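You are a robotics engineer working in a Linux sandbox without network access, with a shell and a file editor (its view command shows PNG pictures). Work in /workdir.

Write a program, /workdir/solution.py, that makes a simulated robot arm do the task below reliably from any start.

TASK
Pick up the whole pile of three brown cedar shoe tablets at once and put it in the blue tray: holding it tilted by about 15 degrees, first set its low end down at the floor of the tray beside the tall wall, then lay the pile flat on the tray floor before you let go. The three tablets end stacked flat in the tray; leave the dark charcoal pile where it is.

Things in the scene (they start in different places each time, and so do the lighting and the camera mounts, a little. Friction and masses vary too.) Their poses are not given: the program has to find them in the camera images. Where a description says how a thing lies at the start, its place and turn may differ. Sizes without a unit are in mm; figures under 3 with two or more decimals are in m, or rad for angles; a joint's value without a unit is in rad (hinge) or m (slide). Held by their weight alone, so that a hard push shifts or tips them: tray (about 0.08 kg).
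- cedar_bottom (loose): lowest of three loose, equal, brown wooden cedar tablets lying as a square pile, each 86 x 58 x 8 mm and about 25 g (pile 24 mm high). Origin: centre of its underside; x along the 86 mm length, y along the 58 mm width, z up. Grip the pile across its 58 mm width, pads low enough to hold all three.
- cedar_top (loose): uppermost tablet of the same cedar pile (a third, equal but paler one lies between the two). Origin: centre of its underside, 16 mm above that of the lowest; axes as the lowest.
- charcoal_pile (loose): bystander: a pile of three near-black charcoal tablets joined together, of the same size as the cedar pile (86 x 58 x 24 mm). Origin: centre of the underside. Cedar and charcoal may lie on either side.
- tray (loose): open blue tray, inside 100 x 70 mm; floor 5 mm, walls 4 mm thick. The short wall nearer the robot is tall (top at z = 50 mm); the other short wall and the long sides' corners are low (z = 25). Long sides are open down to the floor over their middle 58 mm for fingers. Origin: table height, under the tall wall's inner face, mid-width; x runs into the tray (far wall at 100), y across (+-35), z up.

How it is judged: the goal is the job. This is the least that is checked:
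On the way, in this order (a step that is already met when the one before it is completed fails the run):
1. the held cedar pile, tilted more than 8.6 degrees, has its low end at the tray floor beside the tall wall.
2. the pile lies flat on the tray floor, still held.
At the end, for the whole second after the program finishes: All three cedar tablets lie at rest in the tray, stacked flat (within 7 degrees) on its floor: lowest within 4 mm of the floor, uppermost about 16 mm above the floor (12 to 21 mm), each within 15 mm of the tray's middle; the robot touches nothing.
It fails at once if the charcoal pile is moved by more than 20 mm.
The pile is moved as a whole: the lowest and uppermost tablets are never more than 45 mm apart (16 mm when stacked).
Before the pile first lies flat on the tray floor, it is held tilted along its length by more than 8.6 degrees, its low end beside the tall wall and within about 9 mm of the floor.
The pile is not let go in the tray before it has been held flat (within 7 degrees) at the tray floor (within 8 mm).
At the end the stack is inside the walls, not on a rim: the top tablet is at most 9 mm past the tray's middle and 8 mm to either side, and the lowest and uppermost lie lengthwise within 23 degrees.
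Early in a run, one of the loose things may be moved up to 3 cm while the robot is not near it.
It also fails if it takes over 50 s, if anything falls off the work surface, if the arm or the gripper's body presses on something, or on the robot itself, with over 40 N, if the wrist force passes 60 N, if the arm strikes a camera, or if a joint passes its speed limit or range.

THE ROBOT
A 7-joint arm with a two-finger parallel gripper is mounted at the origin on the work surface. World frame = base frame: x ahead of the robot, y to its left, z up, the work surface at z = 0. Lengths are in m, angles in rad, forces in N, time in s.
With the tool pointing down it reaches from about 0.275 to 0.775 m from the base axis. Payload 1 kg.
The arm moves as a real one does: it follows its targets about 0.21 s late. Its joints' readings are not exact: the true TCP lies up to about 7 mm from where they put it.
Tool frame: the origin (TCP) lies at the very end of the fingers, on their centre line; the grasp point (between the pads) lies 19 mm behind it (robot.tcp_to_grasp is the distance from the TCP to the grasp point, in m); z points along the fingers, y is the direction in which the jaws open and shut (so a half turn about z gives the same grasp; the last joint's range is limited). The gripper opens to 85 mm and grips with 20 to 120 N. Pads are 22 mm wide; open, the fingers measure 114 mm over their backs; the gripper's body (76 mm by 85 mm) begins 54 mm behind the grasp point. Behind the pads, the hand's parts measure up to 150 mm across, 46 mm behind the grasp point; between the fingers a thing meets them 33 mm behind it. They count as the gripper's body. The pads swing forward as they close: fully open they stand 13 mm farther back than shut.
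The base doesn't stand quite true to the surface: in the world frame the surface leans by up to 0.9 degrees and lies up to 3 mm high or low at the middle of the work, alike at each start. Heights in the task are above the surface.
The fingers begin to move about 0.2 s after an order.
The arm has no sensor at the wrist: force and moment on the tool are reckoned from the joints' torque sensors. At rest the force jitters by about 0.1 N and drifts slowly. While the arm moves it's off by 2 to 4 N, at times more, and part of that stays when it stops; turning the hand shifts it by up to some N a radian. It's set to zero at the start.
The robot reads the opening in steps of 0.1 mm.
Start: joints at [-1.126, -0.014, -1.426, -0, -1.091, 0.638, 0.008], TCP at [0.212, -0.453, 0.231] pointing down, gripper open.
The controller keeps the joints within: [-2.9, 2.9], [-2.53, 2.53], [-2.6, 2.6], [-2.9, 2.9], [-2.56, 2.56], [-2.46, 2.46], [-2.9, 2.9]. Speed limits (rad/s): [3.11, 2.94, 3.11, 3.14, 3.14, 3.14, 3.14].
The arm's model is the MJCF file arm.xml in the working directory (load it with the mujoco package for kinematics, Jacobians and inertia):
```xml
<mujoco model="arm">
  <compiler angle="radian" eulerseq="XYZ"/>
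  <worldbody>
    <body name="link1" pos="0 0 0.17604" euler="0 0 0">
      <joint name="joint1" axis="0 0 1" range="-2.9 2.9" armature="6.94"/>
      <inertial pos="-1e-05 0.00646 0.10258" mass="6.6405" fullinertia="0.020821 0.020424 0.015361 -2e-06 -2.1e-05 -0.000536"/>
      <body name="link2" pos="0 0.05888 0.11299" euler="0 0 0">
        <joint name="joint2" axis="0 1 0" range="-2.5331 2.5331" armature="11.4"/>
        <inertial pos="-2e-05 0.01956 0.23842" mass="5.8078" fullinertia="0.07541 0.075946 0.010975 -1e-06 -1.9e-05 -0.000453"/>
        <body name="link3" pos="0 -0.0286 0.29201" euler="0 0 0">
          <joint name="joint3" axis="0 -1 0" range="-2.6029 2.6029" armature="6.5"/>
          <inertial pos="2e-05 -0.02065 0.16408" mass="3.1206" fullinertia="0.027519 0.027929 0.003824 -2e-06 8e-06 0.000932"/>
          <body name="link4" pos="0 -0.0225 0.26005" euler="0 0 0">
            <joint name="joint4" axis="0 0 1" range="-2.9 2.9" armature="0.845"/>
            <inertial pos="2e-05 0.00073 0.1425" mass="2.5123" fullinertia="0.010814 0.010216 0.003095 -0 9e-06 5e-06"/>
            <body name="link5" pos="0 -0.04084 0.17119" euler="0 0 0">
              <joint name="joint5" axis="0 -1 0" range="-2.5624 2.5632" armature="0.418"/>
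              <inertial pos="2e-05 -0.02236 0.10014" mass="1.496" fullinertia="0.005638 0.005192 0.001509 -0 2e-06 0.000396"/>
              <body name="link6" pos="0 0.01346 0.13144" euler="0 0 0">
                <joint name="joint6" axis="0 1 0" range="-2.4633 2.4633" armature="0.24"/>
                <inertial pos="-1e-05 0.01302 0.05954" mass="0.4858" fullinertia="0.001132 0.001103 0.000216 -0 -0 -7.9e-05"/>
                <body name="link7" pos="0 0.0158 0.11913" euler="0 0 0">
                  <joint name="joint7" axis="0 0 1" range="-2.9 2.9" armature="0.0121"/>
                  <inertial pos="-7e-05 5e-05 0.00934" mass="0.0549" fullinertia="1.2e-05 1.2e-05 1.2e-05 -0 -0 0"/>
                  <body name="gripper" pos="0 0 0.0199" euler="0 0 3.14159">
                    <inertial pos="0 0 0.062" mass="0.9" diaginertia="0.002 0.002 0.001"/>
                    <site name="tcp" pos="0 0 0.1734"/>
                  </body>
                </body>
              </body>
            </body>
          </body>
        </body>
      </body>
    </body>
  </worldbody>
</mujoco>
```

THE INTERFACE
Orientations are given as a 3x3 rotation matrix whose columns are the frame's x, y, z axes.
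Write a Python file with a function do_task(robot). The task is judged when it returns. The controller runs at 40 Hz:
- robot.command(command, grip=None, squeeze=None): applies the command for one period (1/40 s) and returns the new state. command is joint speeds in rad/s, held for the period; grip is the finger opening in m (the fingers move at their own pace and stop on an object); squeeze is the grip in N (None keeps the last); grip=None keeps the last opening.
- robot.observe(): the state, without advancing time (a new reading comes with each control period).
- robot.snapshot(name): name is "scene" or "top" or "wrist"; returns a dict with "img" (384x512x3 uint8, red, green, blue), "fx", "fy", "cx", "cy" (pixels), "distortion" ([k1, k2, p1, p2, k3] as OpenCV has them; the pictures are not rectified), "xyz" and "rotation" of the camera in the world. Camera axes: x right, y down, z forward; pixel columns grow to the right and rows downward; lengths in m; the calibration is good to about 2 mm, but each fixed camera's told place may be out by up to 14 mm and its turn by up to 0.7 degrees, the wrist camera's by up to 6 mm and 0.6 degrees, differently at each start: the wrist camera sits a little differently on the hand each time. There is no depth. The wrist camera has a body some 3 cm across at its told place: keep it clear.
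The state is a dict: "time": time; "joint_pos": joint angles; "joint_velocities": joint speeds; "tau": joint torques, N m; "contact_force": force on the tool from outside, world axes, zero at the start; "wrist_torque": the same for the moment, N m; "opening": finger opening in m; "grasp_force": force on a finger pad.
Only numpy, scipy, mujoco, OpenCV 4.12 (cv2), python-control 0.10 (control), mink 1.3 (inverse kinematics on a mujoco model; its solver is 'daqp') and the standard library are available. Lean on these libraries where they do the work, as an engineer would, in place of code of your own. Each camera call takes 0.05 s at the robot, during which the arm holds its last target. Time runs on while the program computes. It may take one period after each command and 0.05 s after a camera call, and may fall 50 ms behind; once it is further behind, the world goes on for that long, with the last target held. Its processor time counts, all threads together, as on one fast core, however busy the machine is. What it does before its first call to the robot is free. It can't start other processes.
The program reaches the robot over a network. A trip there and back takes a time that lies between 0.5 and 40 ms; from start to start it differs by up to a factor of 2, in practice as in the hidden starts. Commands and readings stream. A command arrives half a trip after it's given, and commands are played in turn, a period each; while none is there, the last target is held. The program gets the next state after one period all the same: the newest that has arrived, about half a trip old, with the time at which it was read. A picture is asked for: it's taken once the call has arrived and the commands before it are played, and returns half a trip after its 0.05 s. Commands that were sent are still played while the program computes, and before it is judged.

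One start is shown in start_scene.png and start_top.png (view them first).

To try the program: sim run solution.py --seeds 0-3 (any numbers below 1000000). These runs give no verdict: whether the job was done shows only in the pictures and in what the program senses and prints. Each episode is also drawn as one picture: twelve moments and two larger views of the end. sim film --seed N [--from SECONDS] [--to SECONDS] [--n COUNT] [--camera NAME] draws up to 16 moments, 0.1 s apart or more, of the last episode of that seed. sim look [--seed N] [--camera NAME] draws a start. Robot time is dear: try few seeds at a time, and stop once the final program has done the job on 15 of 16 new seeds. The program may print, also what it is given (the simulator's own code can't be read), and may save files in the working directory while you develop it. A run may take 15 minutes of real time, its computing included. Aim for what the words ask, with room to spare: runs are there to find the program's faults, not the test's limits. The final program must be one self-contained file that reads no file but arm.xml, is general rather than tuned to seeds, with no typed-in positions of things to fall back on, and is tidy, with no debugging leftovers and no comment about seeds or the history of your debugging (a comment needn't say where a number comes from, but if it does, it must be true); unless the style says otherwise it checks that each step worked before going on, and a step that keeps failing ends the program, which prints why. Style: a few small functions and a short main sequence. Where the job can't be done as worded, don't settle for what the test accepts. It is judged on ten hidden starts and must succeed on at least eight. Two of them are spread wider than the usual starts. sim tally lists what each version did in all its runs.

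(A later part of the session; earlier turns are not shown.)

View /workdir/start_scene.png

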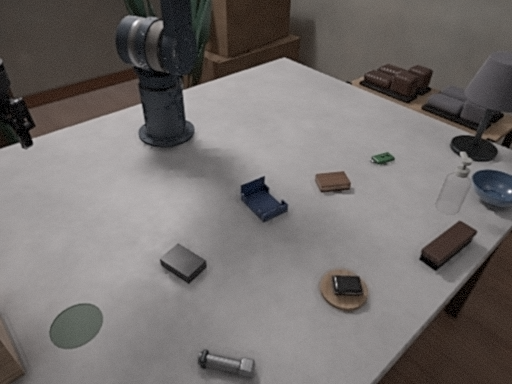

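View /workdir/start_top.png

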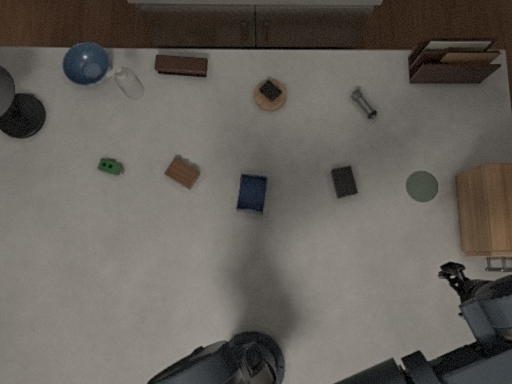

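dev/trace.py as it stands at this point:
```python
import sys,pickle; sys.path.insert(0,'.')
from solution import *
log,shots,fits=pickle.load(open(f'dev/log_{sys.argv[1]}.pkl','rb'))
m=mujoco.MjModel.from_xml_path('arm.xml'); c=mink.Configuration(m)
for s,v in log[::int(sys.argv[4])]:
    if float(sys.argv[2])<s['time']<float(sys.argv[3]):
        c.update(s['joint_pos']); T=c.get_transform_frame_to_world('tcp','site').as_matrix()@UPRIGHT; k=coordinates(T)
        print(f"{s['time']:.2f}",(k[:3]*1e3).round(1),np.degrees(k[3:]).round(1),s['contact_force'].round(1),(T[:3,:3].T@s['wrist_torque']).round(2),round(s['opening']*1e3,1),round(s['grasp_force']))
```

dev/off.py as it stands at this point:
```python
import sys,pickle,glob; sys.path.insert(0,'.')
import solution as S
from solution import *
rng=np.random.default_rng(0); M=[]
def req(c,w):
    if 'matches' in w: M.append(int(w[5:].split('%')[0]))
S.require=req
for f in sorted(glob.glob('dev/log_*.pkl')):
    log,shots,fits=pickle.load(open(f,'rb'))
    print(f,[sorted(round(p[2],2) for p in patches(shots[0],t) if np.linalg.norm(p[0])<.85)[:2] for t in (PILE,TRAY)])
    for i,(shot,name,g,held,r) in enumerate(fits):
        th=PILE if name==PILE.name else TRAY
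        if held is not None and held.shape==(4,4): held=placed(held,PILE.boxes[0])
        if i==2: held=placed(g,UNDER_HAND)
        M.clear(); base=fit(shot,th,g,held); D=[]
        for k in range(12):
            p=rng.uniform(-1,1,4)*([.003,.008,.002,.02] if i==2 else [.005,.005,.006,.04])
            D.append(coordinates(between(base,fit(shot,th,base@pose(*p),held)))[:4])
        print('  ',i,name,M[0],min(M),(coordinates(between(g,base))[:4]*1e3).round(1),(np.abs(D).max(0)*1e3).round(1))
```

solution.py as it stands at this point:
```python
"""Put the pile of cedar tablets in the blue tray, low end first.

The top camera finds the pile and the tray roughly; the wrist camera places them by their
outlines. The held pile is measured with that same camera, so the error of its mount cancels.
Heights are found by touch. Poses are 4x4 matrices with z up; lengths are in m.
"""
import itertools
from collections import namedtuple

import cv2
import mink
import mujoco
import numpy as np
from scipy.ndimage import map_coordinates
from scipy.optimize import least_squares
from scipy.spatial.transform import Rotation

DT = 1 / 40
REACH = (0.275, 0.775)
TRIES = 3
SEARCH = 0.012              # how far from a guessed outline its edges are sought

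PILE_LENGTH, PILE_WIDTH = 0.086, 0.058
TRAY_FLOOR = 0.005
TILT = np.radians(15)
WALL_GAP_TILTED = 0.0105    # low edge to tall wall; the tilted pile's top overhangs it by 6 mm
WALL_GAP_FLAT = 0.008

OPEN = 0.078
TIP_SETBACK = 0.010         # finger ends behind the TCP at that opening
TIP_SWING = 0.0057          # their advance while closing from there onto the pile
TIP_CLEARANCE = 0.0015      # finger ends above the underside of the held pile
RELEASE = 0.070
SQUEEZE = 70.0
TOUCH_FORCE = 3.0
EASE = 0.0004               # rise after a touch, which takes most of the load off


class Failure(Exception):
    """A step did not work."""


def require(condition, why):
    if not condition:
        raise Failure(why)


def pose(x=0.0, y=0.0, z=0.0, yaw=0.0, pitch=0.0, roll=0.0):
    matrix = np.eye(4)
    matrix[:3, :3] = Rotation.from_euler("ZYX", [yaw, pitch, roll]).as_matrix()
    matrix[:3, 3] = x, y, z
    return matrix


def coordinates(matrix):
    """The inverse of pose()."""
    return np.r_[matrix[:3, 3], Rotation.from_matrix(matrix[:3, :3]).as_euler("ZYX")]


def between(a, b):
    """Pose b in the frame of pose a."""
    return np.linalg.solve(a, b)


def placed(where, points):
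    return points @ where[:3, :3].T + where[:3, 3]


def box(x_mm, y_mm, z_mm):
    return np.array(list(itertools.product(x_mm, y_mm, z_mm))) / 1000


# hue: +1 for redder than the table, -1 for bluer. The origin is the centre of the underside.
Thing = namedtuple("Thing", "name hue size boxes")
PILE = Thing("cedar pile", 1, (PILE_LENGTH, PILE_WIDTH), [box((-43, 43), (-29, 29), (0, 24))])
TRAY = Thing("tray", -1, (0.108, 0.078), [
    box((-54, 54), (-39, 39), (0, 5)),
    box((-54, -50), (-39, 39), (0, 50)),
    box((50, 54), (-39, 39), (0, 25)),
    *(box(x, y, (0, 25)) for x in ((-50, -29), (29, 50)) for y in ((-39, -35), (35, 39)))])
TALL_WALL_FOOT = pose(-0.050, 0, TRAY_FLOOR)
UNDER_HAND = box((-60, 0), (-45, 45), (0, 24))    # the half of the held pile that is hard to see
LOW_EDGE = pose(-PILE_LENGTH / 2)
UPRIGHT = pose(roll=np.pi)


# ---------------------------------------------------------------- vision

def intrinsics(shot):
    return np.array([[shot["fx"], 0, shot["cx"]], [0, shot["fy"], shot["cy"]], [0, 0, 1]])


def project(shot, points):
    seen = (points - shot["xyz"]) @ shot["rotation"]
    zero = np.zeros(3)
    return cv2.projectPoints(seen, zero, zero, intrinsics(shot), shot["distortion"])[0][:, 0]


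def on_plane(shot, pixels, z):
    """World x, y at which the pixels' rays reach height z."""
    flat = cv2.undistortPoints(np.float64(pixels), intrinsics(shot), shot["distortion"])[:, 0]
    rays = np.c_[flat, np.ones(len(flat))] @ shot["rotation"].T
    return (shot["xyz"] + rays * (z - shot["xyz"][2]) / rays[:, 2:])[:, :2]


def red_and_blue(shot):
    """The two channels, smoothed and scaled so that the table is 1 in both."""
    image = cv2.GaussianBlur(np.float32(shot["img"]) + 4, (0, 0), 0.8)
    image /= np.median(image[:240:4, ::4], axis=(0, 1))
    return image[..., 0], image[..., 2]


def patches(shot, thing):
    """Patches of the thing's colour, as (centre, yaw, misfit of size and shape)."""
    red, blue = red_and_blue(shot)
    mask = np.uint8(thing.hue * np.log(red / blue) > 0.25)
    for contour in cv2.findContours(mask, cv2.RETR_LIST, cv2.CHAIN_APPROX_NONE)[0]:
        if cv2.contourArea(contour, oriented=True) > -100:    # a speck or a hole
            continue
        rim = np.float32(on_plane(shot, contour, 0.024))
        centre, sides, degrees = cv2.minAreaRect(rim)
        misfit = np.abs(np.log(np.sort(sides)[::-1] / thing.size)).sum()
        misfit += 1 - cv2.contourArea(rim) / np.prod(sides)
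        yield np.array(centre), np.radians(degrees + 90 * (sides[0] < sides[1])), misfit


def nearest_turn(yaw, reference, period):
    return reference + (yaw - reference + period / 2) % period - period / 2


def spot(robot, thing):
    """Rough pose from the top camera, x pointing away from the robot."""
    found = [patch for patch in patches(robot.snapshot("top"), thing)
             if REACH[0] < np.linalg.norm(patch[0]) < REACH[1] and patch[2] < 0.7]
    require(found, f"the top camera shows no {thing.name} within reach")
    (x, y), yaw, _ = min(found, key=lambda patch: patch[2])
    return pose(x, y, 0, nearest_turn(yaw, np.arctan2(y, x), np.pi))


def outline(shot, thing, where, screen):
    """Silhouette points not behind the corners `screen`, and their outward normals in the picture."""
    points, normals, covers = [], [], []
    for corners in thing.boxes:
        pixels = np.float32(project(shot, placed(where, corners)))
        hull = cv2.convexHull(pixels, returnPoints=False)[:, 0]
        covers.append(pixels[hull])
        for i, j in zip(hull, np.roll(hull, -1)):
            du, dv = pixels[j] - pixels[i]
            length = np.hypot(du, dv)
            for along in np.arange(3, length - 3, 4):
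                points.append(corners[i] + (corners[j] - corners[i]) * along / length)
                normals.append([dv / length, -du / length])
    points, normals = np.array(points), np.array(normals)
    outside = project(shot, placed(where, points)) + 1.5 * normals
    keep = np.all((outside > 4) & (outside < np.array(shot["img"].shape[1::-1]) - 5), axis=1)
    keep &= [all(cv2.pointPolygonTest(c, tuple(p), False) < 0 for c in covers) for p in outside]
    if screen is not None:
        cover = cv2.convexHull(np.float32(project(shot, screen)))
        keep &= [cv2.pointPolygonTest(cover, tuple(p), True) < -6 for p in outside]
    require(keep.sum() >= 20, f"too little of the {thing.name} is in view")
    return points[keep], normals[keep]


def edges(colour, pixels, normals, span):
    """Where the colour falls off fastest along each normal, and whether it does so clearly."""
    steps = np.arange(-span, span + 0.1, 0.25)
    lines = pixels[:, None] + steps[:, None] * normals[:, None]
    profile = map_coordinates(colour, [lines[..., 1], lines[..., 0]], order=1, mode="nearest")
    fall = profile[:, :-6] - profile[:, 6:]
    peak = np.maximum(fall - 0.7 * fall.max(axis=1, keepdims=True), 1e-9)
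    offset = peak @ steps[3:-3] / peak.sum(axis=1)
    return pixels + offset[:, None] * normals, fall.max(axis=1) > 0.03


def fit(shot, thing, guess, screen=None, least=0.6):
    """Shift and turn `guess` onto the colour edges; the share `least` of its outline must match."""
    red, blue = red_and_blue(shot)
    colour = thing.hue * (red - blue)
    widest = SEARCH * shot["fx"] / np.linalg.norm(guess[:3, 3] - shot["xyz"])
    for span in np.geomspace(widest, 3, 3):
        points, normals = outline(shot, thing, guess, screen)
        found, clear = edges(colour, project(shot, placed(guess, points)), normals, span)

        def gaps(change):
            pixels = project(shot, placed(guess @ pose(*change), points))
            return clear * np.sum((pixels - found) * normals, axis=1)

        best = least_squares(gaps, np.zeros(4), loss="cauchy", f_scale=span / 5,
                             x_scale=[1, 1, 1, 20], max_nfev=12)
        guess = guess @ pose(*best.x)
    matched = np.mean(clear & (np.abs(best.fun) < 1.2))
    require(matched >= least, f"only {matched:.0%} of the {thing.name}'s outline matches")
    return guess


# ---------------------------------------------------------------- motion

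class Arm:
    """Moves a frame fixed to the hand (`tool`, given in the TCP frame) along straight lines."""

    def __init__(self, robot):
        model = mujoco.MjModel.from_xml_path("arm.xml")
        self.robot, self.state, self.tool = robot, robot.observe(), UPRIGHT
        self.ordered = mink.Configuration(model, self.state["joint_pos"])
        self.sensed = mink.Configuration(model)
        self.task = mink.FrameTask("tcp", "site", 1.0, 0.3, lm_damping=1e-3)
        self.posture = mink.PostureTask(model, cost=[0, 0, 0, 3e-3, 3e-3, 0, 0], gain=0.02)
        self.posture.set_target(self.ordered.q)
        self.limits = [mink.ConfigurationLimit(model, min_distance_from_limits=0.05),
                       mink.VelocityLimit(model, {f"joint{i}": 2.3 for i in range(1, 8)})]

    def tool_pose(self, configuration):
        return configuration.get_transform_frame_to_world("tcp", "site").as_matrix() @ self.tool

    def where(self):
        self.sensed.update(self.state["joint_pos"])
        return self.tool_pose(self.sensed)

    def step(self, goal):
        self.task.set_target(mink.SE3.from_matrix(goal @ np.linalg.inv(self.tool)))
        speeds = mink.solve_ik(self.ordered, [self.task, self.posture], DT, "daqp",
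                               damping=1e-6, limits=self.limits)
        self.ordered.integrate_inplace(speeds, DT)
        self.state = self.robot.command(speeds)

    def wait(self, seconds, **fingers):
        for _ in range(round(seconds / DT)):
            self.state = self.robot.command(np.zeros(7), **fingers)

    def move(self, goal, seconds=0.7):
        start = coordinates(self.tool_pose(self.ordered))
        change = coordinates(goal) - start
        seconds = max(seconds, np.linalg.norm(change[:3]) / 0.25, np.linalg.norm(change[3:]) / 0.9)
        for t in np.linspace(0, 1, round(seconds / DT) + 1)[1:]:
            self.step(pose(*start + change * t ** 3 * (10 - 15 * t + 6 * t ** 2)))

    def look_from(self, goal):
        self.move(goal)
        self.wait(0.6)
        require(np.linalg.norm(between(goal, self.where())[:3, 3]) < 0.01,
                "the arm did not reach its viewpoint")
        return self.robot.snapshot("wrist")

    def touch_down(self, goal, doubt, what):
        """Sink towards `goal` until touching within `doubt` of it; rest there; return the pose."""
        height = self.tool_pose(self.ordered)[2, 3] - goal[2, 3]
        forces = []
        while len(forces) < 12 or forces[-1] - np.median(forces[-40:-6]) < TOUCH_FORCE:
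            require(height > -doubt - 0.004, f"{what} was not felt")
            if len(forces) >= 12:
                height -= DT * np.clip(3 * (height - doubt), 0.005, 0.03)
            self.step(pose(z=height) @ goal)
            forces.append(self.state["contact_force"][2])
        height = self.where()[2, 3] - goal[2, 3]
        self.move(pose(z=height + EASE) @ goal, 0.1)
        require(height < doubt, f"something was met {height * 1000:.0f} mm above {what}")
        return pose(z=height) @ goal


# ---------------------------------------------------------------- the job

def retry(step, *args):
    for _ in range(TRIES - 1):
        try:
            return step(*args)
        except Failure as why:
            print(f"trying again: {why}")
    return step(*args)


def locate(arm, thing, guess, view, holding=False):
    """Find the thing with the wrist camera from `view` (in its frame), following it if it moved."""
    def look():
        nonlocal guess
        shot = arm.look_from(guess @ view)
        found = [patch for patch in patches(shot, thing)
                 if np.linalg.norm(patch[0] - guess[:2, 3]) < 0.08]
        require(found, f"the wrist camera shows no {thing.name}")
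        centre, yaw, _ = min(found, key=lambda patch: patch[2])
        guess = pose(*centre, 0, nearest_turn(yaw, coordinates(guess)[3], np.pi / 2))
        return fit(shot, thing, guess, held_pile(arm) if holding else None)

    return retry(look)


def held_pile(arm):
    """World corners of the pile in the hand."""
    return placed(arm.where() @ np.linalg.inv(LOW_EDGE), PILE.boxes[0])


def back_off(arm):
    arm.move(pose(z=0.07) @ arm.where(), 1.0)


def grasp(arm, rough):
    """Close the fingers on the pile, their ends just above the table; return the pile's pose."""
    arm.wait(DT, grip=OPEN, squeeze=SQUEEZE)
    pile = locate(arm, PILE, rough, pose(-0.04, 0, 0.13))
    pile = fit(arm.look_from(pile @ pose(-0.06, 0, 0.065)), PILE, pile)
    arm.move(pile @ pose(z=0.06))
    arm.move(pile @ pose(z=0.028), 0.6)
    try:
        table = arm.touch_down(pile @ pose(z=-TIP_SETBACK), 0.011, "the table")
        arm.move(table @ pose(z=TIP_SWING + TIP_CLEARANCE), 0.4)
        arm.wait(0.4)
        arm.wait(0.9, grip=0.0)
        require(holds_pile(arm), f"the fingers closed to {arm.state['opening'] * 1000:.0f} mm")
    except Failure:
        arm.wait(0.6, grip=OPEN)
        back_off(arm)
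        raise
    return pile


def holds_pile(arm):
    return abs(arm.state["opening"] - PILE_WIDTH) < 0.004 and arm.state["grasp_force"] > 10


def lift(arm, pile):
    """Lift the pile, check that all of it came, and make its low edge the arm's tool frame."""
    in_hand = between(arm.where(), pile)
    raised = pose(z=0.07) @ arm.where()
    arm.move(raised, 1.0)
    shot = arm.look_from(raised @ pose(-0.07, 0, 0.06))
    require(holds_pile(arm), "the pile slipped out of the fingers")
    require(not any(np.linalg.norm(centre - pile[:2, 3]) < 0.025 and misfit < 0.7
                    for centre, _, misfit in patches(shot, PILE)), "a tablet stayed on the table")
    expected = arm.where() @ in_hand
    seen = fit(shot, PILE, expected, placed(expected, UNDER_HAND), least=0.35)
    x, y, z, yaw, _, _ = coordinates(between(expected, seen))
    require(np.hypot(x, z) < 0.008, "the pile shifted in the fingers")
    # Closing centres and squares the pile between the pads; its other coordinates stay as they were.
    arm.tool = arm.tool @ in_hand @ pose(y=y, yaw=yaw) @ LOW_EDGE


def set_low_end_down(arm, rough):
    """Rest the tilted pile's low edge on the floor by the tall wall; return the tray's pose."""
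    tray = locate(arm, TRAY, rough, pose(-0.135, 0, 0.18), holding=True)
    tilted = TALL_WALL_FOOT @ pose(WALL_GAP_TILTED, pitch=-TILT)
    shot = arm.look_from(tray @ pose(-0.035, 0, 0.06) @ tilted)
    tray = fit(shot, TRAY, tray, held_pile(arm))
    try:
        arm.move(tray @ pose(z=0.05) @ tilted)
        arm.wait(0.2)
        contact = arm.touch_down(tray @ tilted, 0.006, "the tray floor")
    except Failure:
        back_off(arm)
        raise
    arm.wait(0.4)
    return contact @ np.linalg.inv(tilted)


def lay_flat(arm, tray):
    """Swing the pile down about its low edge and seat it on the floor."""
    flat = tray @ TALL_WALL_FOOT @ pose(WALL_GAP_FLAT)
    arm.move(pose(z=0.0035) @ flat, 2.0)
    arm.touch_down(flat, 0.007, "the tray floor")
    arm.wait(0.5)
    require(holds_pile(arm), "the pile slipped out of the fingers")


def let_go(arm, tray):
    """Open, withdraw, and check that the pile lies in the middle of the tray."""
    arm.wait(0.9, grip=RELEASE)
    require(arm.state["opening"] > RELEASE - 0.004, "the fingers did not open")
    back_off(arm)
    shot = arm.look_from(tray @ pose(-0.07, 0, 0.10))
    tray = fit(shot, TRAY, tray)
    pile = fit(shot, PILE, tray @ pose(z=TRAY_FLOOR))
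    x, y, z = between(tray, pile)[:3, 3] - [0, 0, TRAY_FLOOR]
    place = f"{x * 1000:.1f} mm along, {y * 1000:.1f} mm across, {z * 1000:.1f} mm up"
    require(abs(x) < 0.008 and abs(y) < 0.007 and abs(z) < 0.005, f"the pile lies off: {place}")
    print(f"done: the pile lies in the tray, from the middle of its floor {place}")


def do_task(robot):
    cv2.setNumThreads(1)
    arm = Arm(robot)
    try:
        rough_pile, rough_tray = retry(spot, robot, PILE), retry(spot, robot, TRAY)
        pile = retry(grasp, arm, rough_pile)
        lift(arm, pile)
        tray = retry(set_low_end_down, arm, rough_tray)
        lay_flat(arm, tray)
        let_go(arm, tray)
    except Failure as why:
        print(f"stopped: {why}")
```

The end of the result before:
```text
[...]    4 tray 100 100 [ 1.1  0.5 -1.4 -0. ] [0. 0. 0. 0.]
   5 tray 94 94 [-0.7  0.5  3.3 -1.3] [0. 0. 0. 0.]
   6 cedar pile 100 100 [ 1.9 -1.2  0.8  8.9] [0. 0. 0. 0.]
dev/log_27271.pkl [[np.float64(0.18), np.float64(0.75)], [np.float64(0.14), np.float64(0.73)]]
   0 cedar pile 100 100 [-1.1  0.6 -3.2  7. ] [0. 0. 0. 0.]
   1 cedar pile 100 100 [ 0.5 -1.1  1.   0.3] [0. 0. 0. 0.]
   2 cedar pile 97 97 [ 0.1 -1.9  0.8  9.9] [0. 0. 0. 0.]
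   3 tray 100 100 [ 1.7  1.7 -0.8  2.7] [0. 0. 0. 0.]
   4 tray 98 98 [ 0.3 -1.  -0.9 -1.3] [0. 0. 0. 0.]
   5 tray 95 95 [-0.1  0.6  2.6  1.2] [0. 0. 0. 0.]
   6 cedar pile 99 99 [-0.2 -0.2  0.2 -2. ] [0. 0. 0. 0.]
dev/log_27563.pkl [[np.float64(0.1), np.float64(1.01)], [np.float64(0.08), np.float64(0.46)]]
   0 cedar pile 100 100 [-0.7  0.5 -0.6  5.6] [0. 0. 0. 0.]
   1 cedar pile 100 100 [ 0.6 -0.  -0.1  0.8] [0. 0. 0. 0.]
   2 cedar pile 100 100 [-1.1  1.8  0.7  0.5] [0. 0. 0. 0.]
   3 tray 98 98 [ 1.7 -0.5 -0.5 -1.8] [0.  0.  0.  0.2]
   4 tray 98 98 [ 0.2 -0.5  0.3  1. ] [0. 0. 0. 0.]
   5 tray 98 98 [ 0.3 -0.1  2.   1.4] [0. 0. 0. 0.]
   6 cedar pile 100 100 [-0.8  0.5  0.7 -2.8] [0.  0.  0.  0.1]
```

```bash
cd /workdir; python - <<'E'
s=open('solution.py').read()
def r(a,b):
    global s
    assert s.count(a)==1,a
    s=s.replace(a,b)
r('''    x, y, z, yaw, _, _ = coordinates(between(expected, seen))
''','''    front = pose(PILE_LENGTH / 4)
    x, y, z = between(expected @ front, seen @ front)[:3, 3]
''')
r('''    # Closing centres and squares the pile between the pads; its other coordinates stay as they were.
    arm.tool = arm.tool @ in_hand @ pose(y=y, yaw=yaw) @ LOW_EDGE''','''    # Closing pushes the pile sideways to the middle; along its length and in height it stays put.
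    arm.tool = arm.tool @ in_hand @ pose(y=y) @ LOW_EDGE''')
r("raised @ pose(-0.07, 0, 0.06)","raised @ pose(-0.09, 0, 0.06)")
open('solution.py','w').write(s)
E
rm dev/log_*; cat solution.py dev/wrap.py > dev/run.py; sim run dev/run.py --seeds 4-8
```

```text
seed 4: ran (29.73 s)
  peaks (forces smoothed over 0.04 s; joint_speed as a share of its limit): {'wrist_N': 12.44, 'joint_speed': 0.45}
  printed:
        100% 2.8 fit cedar pile [ 580.4 -174.5   -7. ] -88.3 d [-0.7  0.2 -7. ] 0.12
        100% 4.1 fit cedar pile [ 581.5 -175.1   -7.2] -88.2 d [ 0.6  1.1 -0.2] 0.03
    8.5 touch the table 6.4 xy err [-0.1 -0.3] tool [0. 0. 0.] 0.07798200000000001 2.9600204079179093
        74%  12.5 fit cedar pile [581.1 -80.8 123.9] -89.0 d [-4.6  2.3  0.8] -0.72
        100% 14.6 fit tray [586.4 -55.2  -7.1] -14.0 d [ 0.6 -0.1 -7.1] 0.61
        100% 16.0 fit tray [588.7 -56.3  -7. ] -14.2 d [ 2.5 -0.6  0.1] -0.25
    20.9 touch the tray floor -0.6 xy err [0.2 0.1] tool [-43.5  -1.3   4.9] 0.056703 76.19764745235443
    24.7 touch the tray floor 0.6 xy err [0.3 0. ] tool [-43.5  -1.3   4.9] 0.056703 76.32296539843082
        84%  28.4 fit tray [587.4 -55.7  -5.3] -13.9 d [-1.4  0.2  2.4] 0.29
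        94%  28.4 fit cedar pile [590.9 -57.3   3.6] -13.5 d [ 3.7 -0.6  3.9] 0.45
    done: the pile lies in the tray, from the middle of its floor 3.7 mm along, -0.6 mm across, 3.9 mm up
    dev/log_24789.pkl
seed 5: ran (31.58 s)
  peaks (forces smoothed over 0.04 s; joint_speed as a share of its limit): {'wrist_N': 11.91, 'joint_speed': 0.51}
  printed:
        100% 3.9 fit cedar pile [582.  213.2  -4.8] -50.5 d [-1.   0.1 -4.8] 0.28
        100% 5.3 fit cedar pile [582.5 213.2  -4.6] -50.5 d [0.3 0.4 0.3] 0.05
    10.0 touch the table 4.8 xy err [0.2 0.5] tool [0. 0. 0.] 0.07798200000000001 2.272213207616005
        100% 14.1 fit cedar pile [525.2 283.7 126.6] -50.8 d [-1.2  0.5  0.9] -0.22
        97%  16.1 fit tray [579.4 -22.4  -4.6] -7.6 d [-0.5  0.1 -4.6] 0.41
        100% 17.4 fit tray [580.4 -22.2  -4. ] -7.6 d [1.  0.4 0.7] -0.01
    22.5 touch the tray floor -1.1 xy err [ 0.4 -0.2] tool [-43.5   0.4   3.4] 0.056703 77.301424741745
    26.5 touch the tray floor -0.5 xy err [1.  0.1] tool [-43.5   0.4   3.4] 0.056703 77.57706597447395
        94%  30.3 fit tray [579.6 -22.1  -3.3] -7.6 d [-0.8  0.   1.7] 0.05
        77%  30.3 fit cedar pile [585.3 -23.    8.4] -7.7 d [ 5.8 -0.2  6.7] -0.13
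    stopped: the pile lies off: 5.8 mm along, -0.2 mm across, 6.7 mm up
    dev/log_25938.pkl
seed 6: ran (32.48 s)
  peaks (forces smoothed over 0.04 s; joint_speed as a share of its limit): {'wrist_N': 12.04, 'joint_speed': 0.42}
  printed:
        100% 3.7 fit cedar pile [665.3 166.1   2.7] 80.9 d [ 0.2 -0.   2.7] 0.45
        100% 5.1 fit cedar pile [665.6 166.8   3.3] 80.9 d [ 0.7 -0.3  0.6] 0.01
    11.3 touch the table -2.6 xy err [ 0.  -0.6] tool [0. 0. 0.] 0.07798200000000001 1.7493613064289093
        97%  15.4 fit cedar pile [652.8  77.3 134.3] 81.0 d [-0.8 -1.4  0.7] 0.06
        99%  17.6 fit tray [ 5.78e+02 -4.51e+01  3.00e-01] -4.2 d [ 0.1 -0.9  0.3] 0.09
        98%  18.9 fit tray [577.7 -45.7   0.7] -4.1 d [-0.2 -0.6  0.4] 0.07
    23.8 touch the tray floor 0.1 xy err [ 0.6 -0. ] tool [-43.1   0.6  -3.9] 0.056703 77.71388344466686
    27.4 touch the tray floor 1.1 xy err [0.1 0.1] tool [-43.1   0.6  -3.9] 0.056703 78.08507859706879
        88%  31.2 fit tray [576.9 -45.2   3.1] -4.4 d [-0.9  0.4  2.4] -0.26
        100% 31.2 fit cedar pile [579.3 -45.4   7.6] -4.0 d [ 2.5 -0.1 -0.6] 0.35
    done: the pile lies in the tray, from the middle of its floor 2.5 mm along, -0.1 mm across, -0.6 mm up
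    dev/log_28295.pkl
seed 7: ran (31.13 s)
  peaks (forces smoothed over 0.04 s; joint_speed as a share of its limit): {'wrist_N': 12.33, 'joint_speed': 0.53}
  printed:
        100% 2.4 fit cedar pile [ 535.8 -299.7   -2.9] -115.5 d [-0.9  0.6 -2.9] -0.04
        100% 3.7 fit cedar pile [ 536.  -300.9   -2.5] -115.5 d [1.  0.7 0.4] 0.04
    9.2 touch the table 1.1 xy err [0.  0.6] tool [0. 0. 0.] 0.07798200000000001 2.877934849821031
        89%  13.3 fit cedar pile [ 579.1 -219.7  128. ] -115.8 d [-2.2  4.   0.5] -0.26
        100% 16.0 fit tray [634.6   4.8  -0.9] -9.0 d [ 3.  -0.  -0.9] 0.26
        98%  17.3 fit tray [635.2   4.4  -1.1] -9.1 d [ 0.6 -0.2 -0.1] -0.05
    22.4 touch the tray floor -1.0 xy err [0.2 0.1] tool [-43.2  -3.1  -0.3] 0.056703 77.51315273344517
    26.1 touch the tray floor 1.0 xy err [0.4 0.1] tool [-43.2  -3.1  -0.3] 0.056703 77.56152033805847
        99%  29.8 fit tray [6.354e+02 4.600e+00 6.000e-01] -9.0 d [0.1 0.2 2.7] 0.02
        96%  29.8 fit cedar pile [637.3   3.5   6.1] -8.5 d [ 2.1 -0.9  0.5] 0.51
    done: the pile lies in the tray, from the middle of its floor 2.1 mm along, -0.9 mm across, 0.5 mm up
    dev/log_24009.pkl
seed 8: ran (32.03 s)
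  peaks (forces smoothed over 0.04 s; joint_speed as a share of its limit): {'wrist_N': 12.07, 'joint_speed': 0.36}
  printed:
        100% 4.0 fit cedar pile [ 5.827e+02  2.893e+02 -4.000e-01] 84.3 d [-0.6  0.3 -0.4] 0.13
        100% 5.3 fit cedar pile [ 5.825e+02  2.896e+02 -3.000e-01] 84.4 d [0.3 0.2 0.1] 0.05
    10.9 touch the table 0.7 xy err [ 0.1 -0.6] tool [0. 0. 0.] 0.07798200000000001 2.135825344012119
        100% 15.0 fit cedar pile [571.4 200.4 130.6] 84.0 d [-0.3  2.5  0.6] -0.43
        100% 17.1 fit tray [593.6 -27.7  -1.4] 9.7 d [ 0.5 -2.4 -1.4] 0.21
        100% 18.4 fit tray [594.2 -26.5  -2.1] 9.6 d [ 0.7  1.  -0.7] -0.13
    23.4 touch the tray floor -0.7 xy err [ 0.3 -0.1] tool [-43.3  -3.2  -0.7] 0.056703 77.48368754982948
    27.0 touch the tray floor 1.6 xy err [ 0. -0.] tool [-43.3  -3.2  -0.7] 0.056703 77.65520006418228
        92%  30.7 fit tray [ 5.942e+02 -2.670e+01  4.000e-01] 9.7 d [ 0.  -0.2  3.2] 0.05
        100% 30.7 fit cedar pile [595.  -26.8   5.6] 9.2 d [ 0.8 -0.2  0.2] -0.49
    done: the pile lies in the tray, from the middle of its floor 0.8 mm along, -0.2 mm across, 0.2 mm up
    dev/log_28111.pkl
seed 4 drawn, picture: /workdir/pics/film_16_4.png
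seed 5 drawn, picture: /workdir/pics/film_16_5.png
seed 6 drawn, picture: /workdir/pics/film_16_6.png
seed 7 drawn, picture: /workdir/pics/film_16_7.png
seed 8 drawn, picture: /workdir/pics/film_16_8.png
5 run
```

```bash
cd /workdir; python - <<'E'
import sys,pickle
from solution import *
rows=[]
for f in (25938,24789):
    log,shots,fits=pickle.load(open(f'dev/log_{f}.pkl','rb'))
    shot,name,g,held,r=fits[-1]
    im=cv2.resize(shot['img'][...,::-1],None,fx=5,fy=5,interpolation=cv2.INTER_CUBIC); im=cv2.convertScaleAbs(im,alpha=1.4)
    uv=project(shot,placed(r,outline(shot,PILE,r,None)[0]))
    for u in uv: cv2.circle(im,tuple(np.int32(u*5+2.5)),1,(0,255,0),-1)
    m=np.int32(uv.mean(0)*5); rows.append(im[m[1]-400:m[1]+500,m[0]-350:m[0]+350])
cv2.imwrite('m.png',np.hstack(rows))
E
python dev/trace.py 25938 22 29 5; sim film --seed 5 --from 22 --to 29.5 --n 12 --camera wrist
```

View /workdir/m.png

```text
22.01 [582.6 -22.3  16.4] [ -7.6 -15.1   0.1] [-1.5 -2.3 -1.3] [-0.8   0.58  0.49] 56.7 77
22.13 [582.6 -22.3  15.8] [ -7.6 -15.1   0.1] [-2.2 -1.7 -1.5] [-0.65  0.82  0.57] 56.7 77
22.26 [582.7 -22.3  15.2] [ -7.6 -15.1   0.1] [-1.9 -1.5 -1.7] [-0.63  0.73  0.51] 56.7 77
22.38 [582.7 -22.3  14.6] [ -7.6 -15.1   0.1] [-1.8 -1.8  1.4] [-0.56  0.68  0.45] 56.7 77
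22.51 [582.8 -22.4  14.3] [ -7.6 -15.2   0.1] [-2.9 -2.   5.1] [-0.6   0.94  0.56] 56.7 77
22.63 [582.8 -22.3  14.3] [ -7.6 -15.2   0.1] [-2.6 -2.8  5.2] [-0.76  0.88  0.62] 56.7 77
22.76 [582.8 -22.3  14.3] [ -7.6 -15.2   0.1] [-2.2 -2.8  5.2] [-0.72  0.8   0.61] 56.7 77
22.88 [582.8 -22.3  14.3] [ -7.6 -15.2   0.1] [-2.2 -2.7  5.2] [-0.72  0.78  0.61] 56.7 77
23.01 [582.8 -22.3  14.3] [ -7.6 -15.2   0.1] [-2.1 -2.7  5.2] [-0.72  0.78  0.6 ] 56.7 77
23.13 [582.8 -22.3  14.3] [ -7.6 -15.2   0.1] [-1.9 -2.7  5.2] [-0.75  0.74  0.62] 56.7 77
23.26 [582.8 -22.3  14.3] [ -7.6 -15.2   0.1] [-1.6 -2.7  5.4] [-0.73  0.67  0.6 ] 56.7 77
23.38 [582.6 -22.3  14. ] [ -7.6 -15.    0.1] [-1.5 -2.3  7.8] [-0.54  0.7   0.64] 56.7 78
23.51 [582.3 -22.4  13.6] [ -7.5 -14.3  -0.1] [-1.7 -2.1  5.6] [-0.62  0.74  0.65] 56.7 77
23.63 [582.2 -22.3  13. ] [ -7.4 -13.4  -0.2] [-2.  -3.3  4.2] [-0.92  0.74  0.72] 56.7 77
23.76 [581.5 -21.5  12.1] [ -7.3 -12.1  -0.2] [-1.2 -3.6  2.4] [-1.05  0.45  0.57] 56.7 77
23.88 [581.4 -21.5  11.4] [ -7.5 -10.4  -0. ] [-2.  -2.5 -1.2] [-0.9   0.64  0.59] 56.7 77
24.01 [582.2 -22.   11.1] [-7.6 -8.8  0. ] [-2.4 -2.5 -0.8] [-0.83  0.75  0.64] 56.7 77
24.13 [582.8 -22.2  10.8] [-7.6 -7.2  0.1] [-2.8 -3.1 -0.6] [-0.98  0.87  0.78] 56.7 77
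24.26 [583.  -22.2  10.1] [-7.6 -5.5  0.1] [-1.3 -3.  -1.1] [-1.05  0.33  0.52] 56.7 77
24.38 [583.  -22.2   9.4] [-7.6 -4.   0.1] [-1.8 -1.8 -1. ] [-0.63  0.51  0.48] 56.7 77
24.51 [582.9 -22.1   8.7] [-7.6 -2.7  0.1] [-2.4 -2.4 -0.4] [-0.75  0.73  0.66] 56.7 77
24.63 [582.8 -22.1   8.1] [-7.6 -1.6  0.1] [-1.6 -3.  -1.2] [-1.07  0.37  0.58] 56.7 77
24.76 [582.7 -22.1   7.8] [-7.6 -0.9  0.1] [-0.7 -2.9 -0.9] [-0.96  0.11  0.4 ] 56.7 77
24.88 [582.6 -22.1   7.6] [-7.6 -0.4  0.1] [-0.5 -3.  -1.4] [-1.04 -0.01  0.37] 56.7 77
25.01 [582.4 -22.    7.5] [-7.6 -0.2  0.1] [-0.9 -2.6 -1.1] [-0.9   0.12  0.4 ] 56.7 77
25.13 [582.3 -22.    7.5] [-7.6 -0.2  0.1] [-0.4 -2.9 -0.9] [-0.95 -0.04  0.33] 56.7 77
25.26 [582.3 -22.    7.5] [-7.6 -0.1  0.1] [-0.3 -3.  -1.1] [-1.   -0.08  0.32] 56.7 77
25.38 [582.3 -22.    7.4] [-7.6 -0.1  0.1] [-0.4 -2.8 -1.2] [-0.96 -0.02  0.34] 56.7 77
25.51 [582.  -22.    6.9] [-7.6 -0.1  0.1] [-0.6 -2.8 -0.8] [-0.91  0.08  0.37] 56.7 77
25.63 [581.8 -22.    6.3] [-7.6 -0.   0.1] [-1.3 -2.6 -0.1] [-0.77  0.35  0.47] 56.7 77
25.76 [581.5 -22.    5.8] [-7.6  0.   0.1] [-1.2 -2.6 -0.1] [-0.72  0.32  0.43] 56.7 77
25.88 [581.5 -22.    5.3] [-7.6  0.   0.1] [-1.4 -2.6 -0.2] [-0.77  0.38  0.48] 56.7 77
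26.01 [581.9 -22.    4.7] [-7.6 -0.   0.1] [-0.5 -2.6 -1.1] [-0.87  0.02  0.33] 56.7 77
26.13 [582.1 -22.    4.2] [-7.6 -0.1  0.1] [-0.3 -2.7 -0.4] [-0.82  0.04  0.32] 56.7 77
26.26 [582.7 -22.    3.6] [-7.6 -0.1  0.1] [-0.8 -2.4 -0.9] [-0.79  0.12  0.36] 56.7 77
26.38 [583.  -22.1   3.1] [-7.6 -0.2  0.1] [-0.3 -2.   0.3] [-0.57  0.08  0.21] 56.7 77
26.51 [583.  -22.1   2.9] [-7.6 -0.2  0.1] [-1.3 -2.3  7.4] [-0.47  0.32  0.25] 56.7 78
26.63 [583.  -22.1   2.9] [-7.6 -0.2  0.1] [-1.2 -2.2  7.3] [-0.47  0.32  0.26] 56.7 78
26.76 [583.  -22.1   3. ] [-7.6 -0.2  0.1] [-1.2 -2.3  7.3] [-0.46  0.32  0.25] 56.7 78
26.88 [583.  -22.1   2.9] [-7.6 -0.2  0.1] [-1.3 -2.2  7.4] [-0.45  0.34  0.25] 56.7 78
27.01 [583.  -22.1   3. ] [-7.6 -0.2  0.1] [-1.2 -2.2  7.3] [-0.46  0.33  0.26] 56.7 78
27.13 [583.  -22.1   2.9] [-7.6 -0.2  0.1] [-1.1 -2.2  7.3] [-0.45  0.31  0.24] 56.7 78
27.26 [582.9 -22.1   2.8] [-7.6 -0.2  0.1] [-1.1 -2.3 -0.4] [-0.69  0.16  0.31] 59.2 0
27.38 [582.9 -22.1   2.9] [-7.6 -0.2  0.1] [-0.8 -2.4  0.2] [-0.72  0.19  0.36] 70.0 0
27.51 [583.  -22.1   2.9] [-7.6 -0.2  0.1] [-0.8 -2.3  0.3] [-0.71  0.18  0.36] 70.0 0
27.63 [583.  -22.1   2.9] [-7.6 -0.2  0.1] [-0.8 -2.3  0.3] [-0.7   0.19  0.36] 70.0 0
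27.76 [582.7 -22.    2.9] [-7.6 -0.1  0.1] [-0.8 -2.4 -0.1] [-0.77  0.14  0.37] 70.0 0
27.88 [582.5 -22.    2.9] [-7.6 -0.1  0.1] [-1.  -2.5 -0.5] [-0.86  0.14  0.4 ] 70.0 0
28.01 [582.4 -22.    2.9] [-7.6 -0.1  0.1] [-0.8 -2.5 -0.2] [-0.79  0.13  0.36] 70.0 0
28.13 [582.7 -22.1   3.8] [-7.6 -0.1  0.1] [-1.1 -2.7 -0.8] [-1.    0.13  0.45] 70.0 0
28.26 [582.4 -22.    6.1] [-7.6 -0.1  0.1] [-0.6 -2.3 -1.2] [-0.91 -0.02  0.32] 70.0 0
28.38 [581.7 -22.   12.1] [-7.6 -0.   0.1] [-1.7 -2.2  0.4] [-0.58  0.56  0.52] 70.0 0
28.51 [581.1 -22.   22.8] [-7.6  0.   0.1] [-1.6 -3.5 -0.5] [-1.14  0.29  0.57] 70.0 0
28.63 [582.5 -22.   39. ] [-7.6 -0.1  0.1] [-1.8 -2.4 -0.1] [-0.83  0.43  0.53] 70.0 0
28.76 [583.8 -22.1  54.7] [-7.6 -0.3  0.1] [-0.8 -2.2  0.1] [-0.73  0.11  0.32] 70.0 0
28.88 [583.9 -22.1  65.7] [-7.6 -0.3  0.1] [-2.1 -2.1  0.5] [-0.69  0.63  0.6 ] 70.0 0
picture: /workdir/pics/part_0_5.png
```

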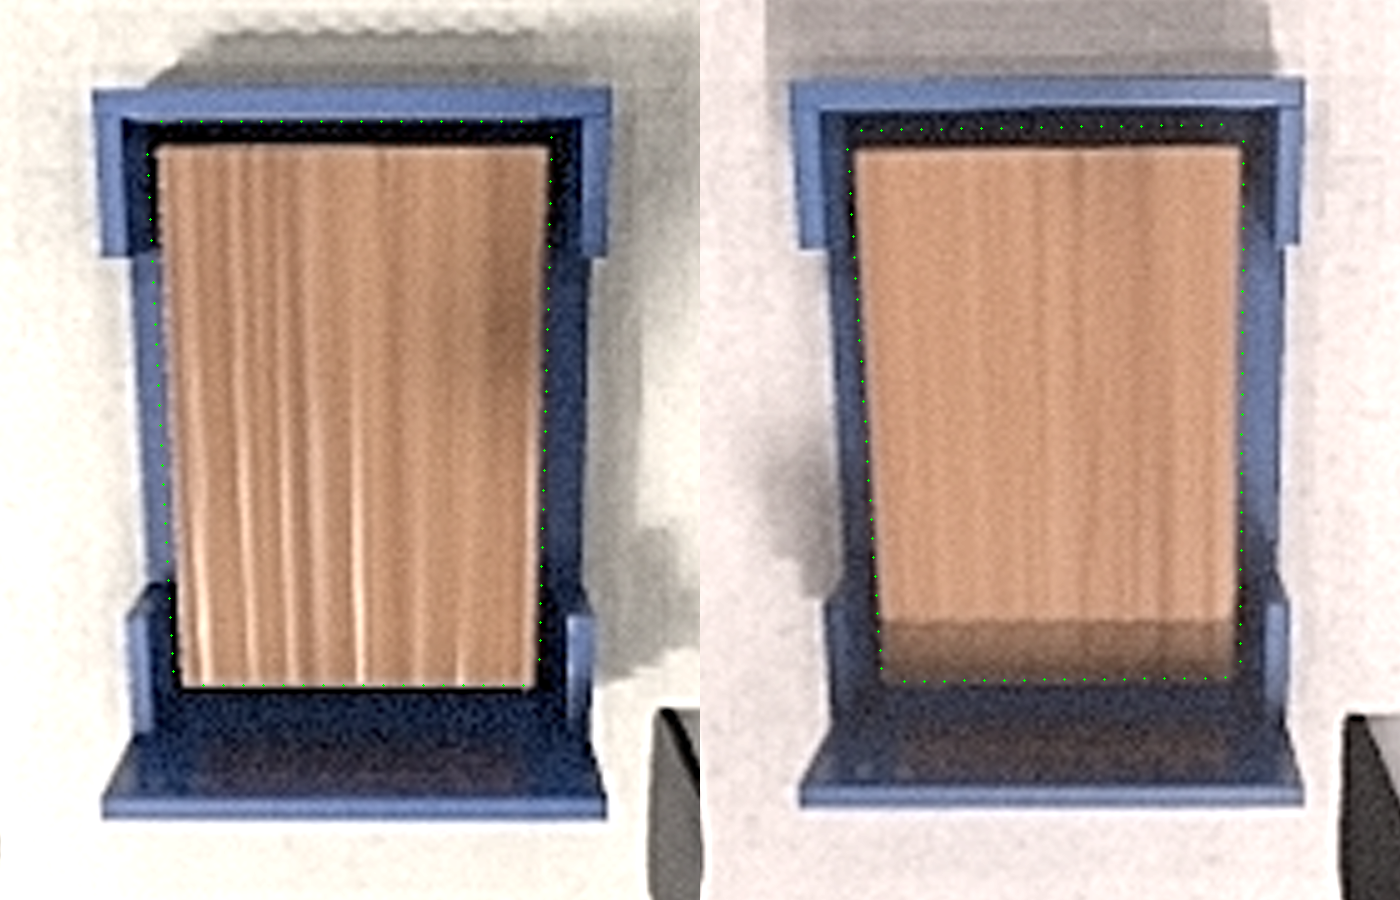

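```bash
cd /workdir; sed -i 's/    colour = thing.hue \* (red - blue)/    colour = np.maximum(thing.hue * (red - blue), 0)/' solution.py; python dev/off.py; python - <<'E'
import sys,pickle,glob
from solution import *
rows=[]
for f in sorted(glob.glob('dev/log_*.pkl')):
    log,shots,fits=pickle.load(open(f,'rb'))
    shot,name,g,held,r=fits[2]; r=fit(shot,PILE,g,held,.3)
    im=cv2.resize(shot['img'][...,::-1],None,fx=5,fy=5,interpolation=cv2.INTER_CUBIC)
    for w,c in ((r,(0,255,0)),(g,(255,0,0))):
      uv=project(shot,placed(w,outline(shot,PILE,w,held)[0]))
      for u in uv: cv2.circle(im,tuple(np.int32(u*5+2.5)),2,c,-1)
    m=np.int32(uv.mean(0)*5); rows.append(im[m[1]-180:m[1]+220,m[0]-450:m[0]+450])
rows.append(rows[0]*0)
cv2.imwrite('m.png',np.hstack([np.vstack(rows[:3]),np.vstack(rows[3:6])]))
E
```

View /workdir/m.png

```text
dev/log_24009.pkl [[np.float64(0.17), np.float64(0.7)], [np.float64(0.14), np.float64(0.75)]]
   0 cedar pile 100 100 [-0.9  0.6 -2.9 -0.6] [0. 0. 0. 0.]
   1 cedar pile 100 100 [1.  0.7 0.4 0.7] [0. 0. 0. 0.]
   2 cedar pile 89 89 [-2.2  4.   0.5 -4.4] [0.  0.  0.  0.4]
   3 tray 100 100 [ 3.  -0.  -0.9  4.5] [0.  0.  0.1 0.3]
   4 tray 98 98 [ 0.6 -0.2 -0.1 -1. ] [0. 0. 0. 0.]
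   5 tray 99 99 [0.1 0.2 2.7 0.4] [0. 0. 0. 0.]
   6 cedar pile 100 100 [ 1.4 -0.6 -3.7  6.7] [0. 0. 0. 0.]
dev/log_24789.pkl [[np.float64(0.18), np.float64(0.67)], [np.float64(0.14), np.float64(1.11)]]
   0 cedar pile 100 100 [-0.7  0.2 -7.   2.1] [0. 0. 0. 0.]
   1 cedar pile 100 100 [ 0.6  1.1 -0.2  0.5] [0. 0. 0. 0.]
   2 cedar pile 72 72 [ -4.7   2.6   0.  -14.2] [0.  0.1 0.  2. ]
   3 tray 100 100 [ 0.6 -0.1 -7.1 10.6] [0. 0. 0. 0.]
   4 tray 100 100 [ 2.5 -0.6  0.1 -4.3] [0. 0. 0. 0.]
   5 tray 84 84 [-1.4  0.2  2.4  5.1] [0. 0. 0. 0.]
   6 cedar pile 99 99 [ 0.9  0.  -4.7  2.5] [0. 0. 0. 0.]
dev/log_25938.pkl [[np.float64(0.14), np.float64(0.82)], [np.float64(0.12), np.float64(0.91)]]
   0 cedar pile 100 100 [-1.   0.1 -4.8  4.9] [0. 0. 0. 0.]
   1 cedar pile 100 100 [0.3 0.4 0.3 0.8] [0. 0. 0. 0.]
   2 cedar pile 100 100 [-1.2  0.5  0.9 -3.8] [0. 0. 0. 0.]
   3 tray 97 97 [-0.5  0.1 -4.6  7.2] [0. 0. 0. 0.]
   4 tray 100 100 [ 1.   0.4  0.7 -0.2] [0. 0. 0. 0.]
   5 tray 94 94 [-0.8  0.   1.7  0.9] [0. 0. 0. 0.]
   6 cedar pile 100 100 [ 2.2 -0.1 -4.  -3.8] [0. 0. 0. 0.]
dev/log_28111.pkl [[np.float64(0.12), np.float64(2.35)], [np.float64(0.15), np.float64(0.72)]]
   0 cedar pile 100 100 [-0.6  0.3 -0.4  2.3] [0. 0. 0. 0.]
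   1 cedar pile 100 100 [0.3 0.2 0.1 0.8] [0. 0. 0. 0.]
   2 cedar pile 100 100 [-0.3  2.5  0.6 -7.4] [0. 0. 0. 0.]
   3 tray 100 100 [ 0.5 -2.4 -1.4  3.6] [0. 0. 0. 0.]
   4 tray 100 100 [ 0.7  1.  -0.7 -2.3] [0.  0.  0.  0.1]
   5 tray 92 92 [ 0.  -0.2  3.2  0.8] [0.  0.  0.  0.3]
   6 cedar pile 100 100 [  0.1   0.2  -4.1 -10.7] [0. 0. 0. 0.]
dev/log_28295.pkl [[np.float64(0.13), np.float64(0.74)], [np.float64(0.41)]]
   0 cedar pile 100 100 [ 0.2 -0.   2.7  7.9] [0. 0. 0. 0.]
   1 cedar pile 100 100 [ 0.7 -0.3  0.6  0.3] [0. 0. 0. 0.]
   2 cedar pile 97 97 [-0.8 -1.4  0.7  1.1] [0. 0. 0. 0.]
   3 tray 99 99 [ 0.1 -0.9  0.3  1.6] [0.  0.  0.  0.1]
   4 tray 98 98 [-0.2 -0.6  0.4  1.2] [0. 0. 0. 0.]
   5 tray 88 88 [-0.9  0.4  2.4 -4.5] [0.  0.  0.  0.7]
   6 cedar pile 100 100 [ 2.   0.1 -3.5  6.1] [0. 0. 0. 0.]
```

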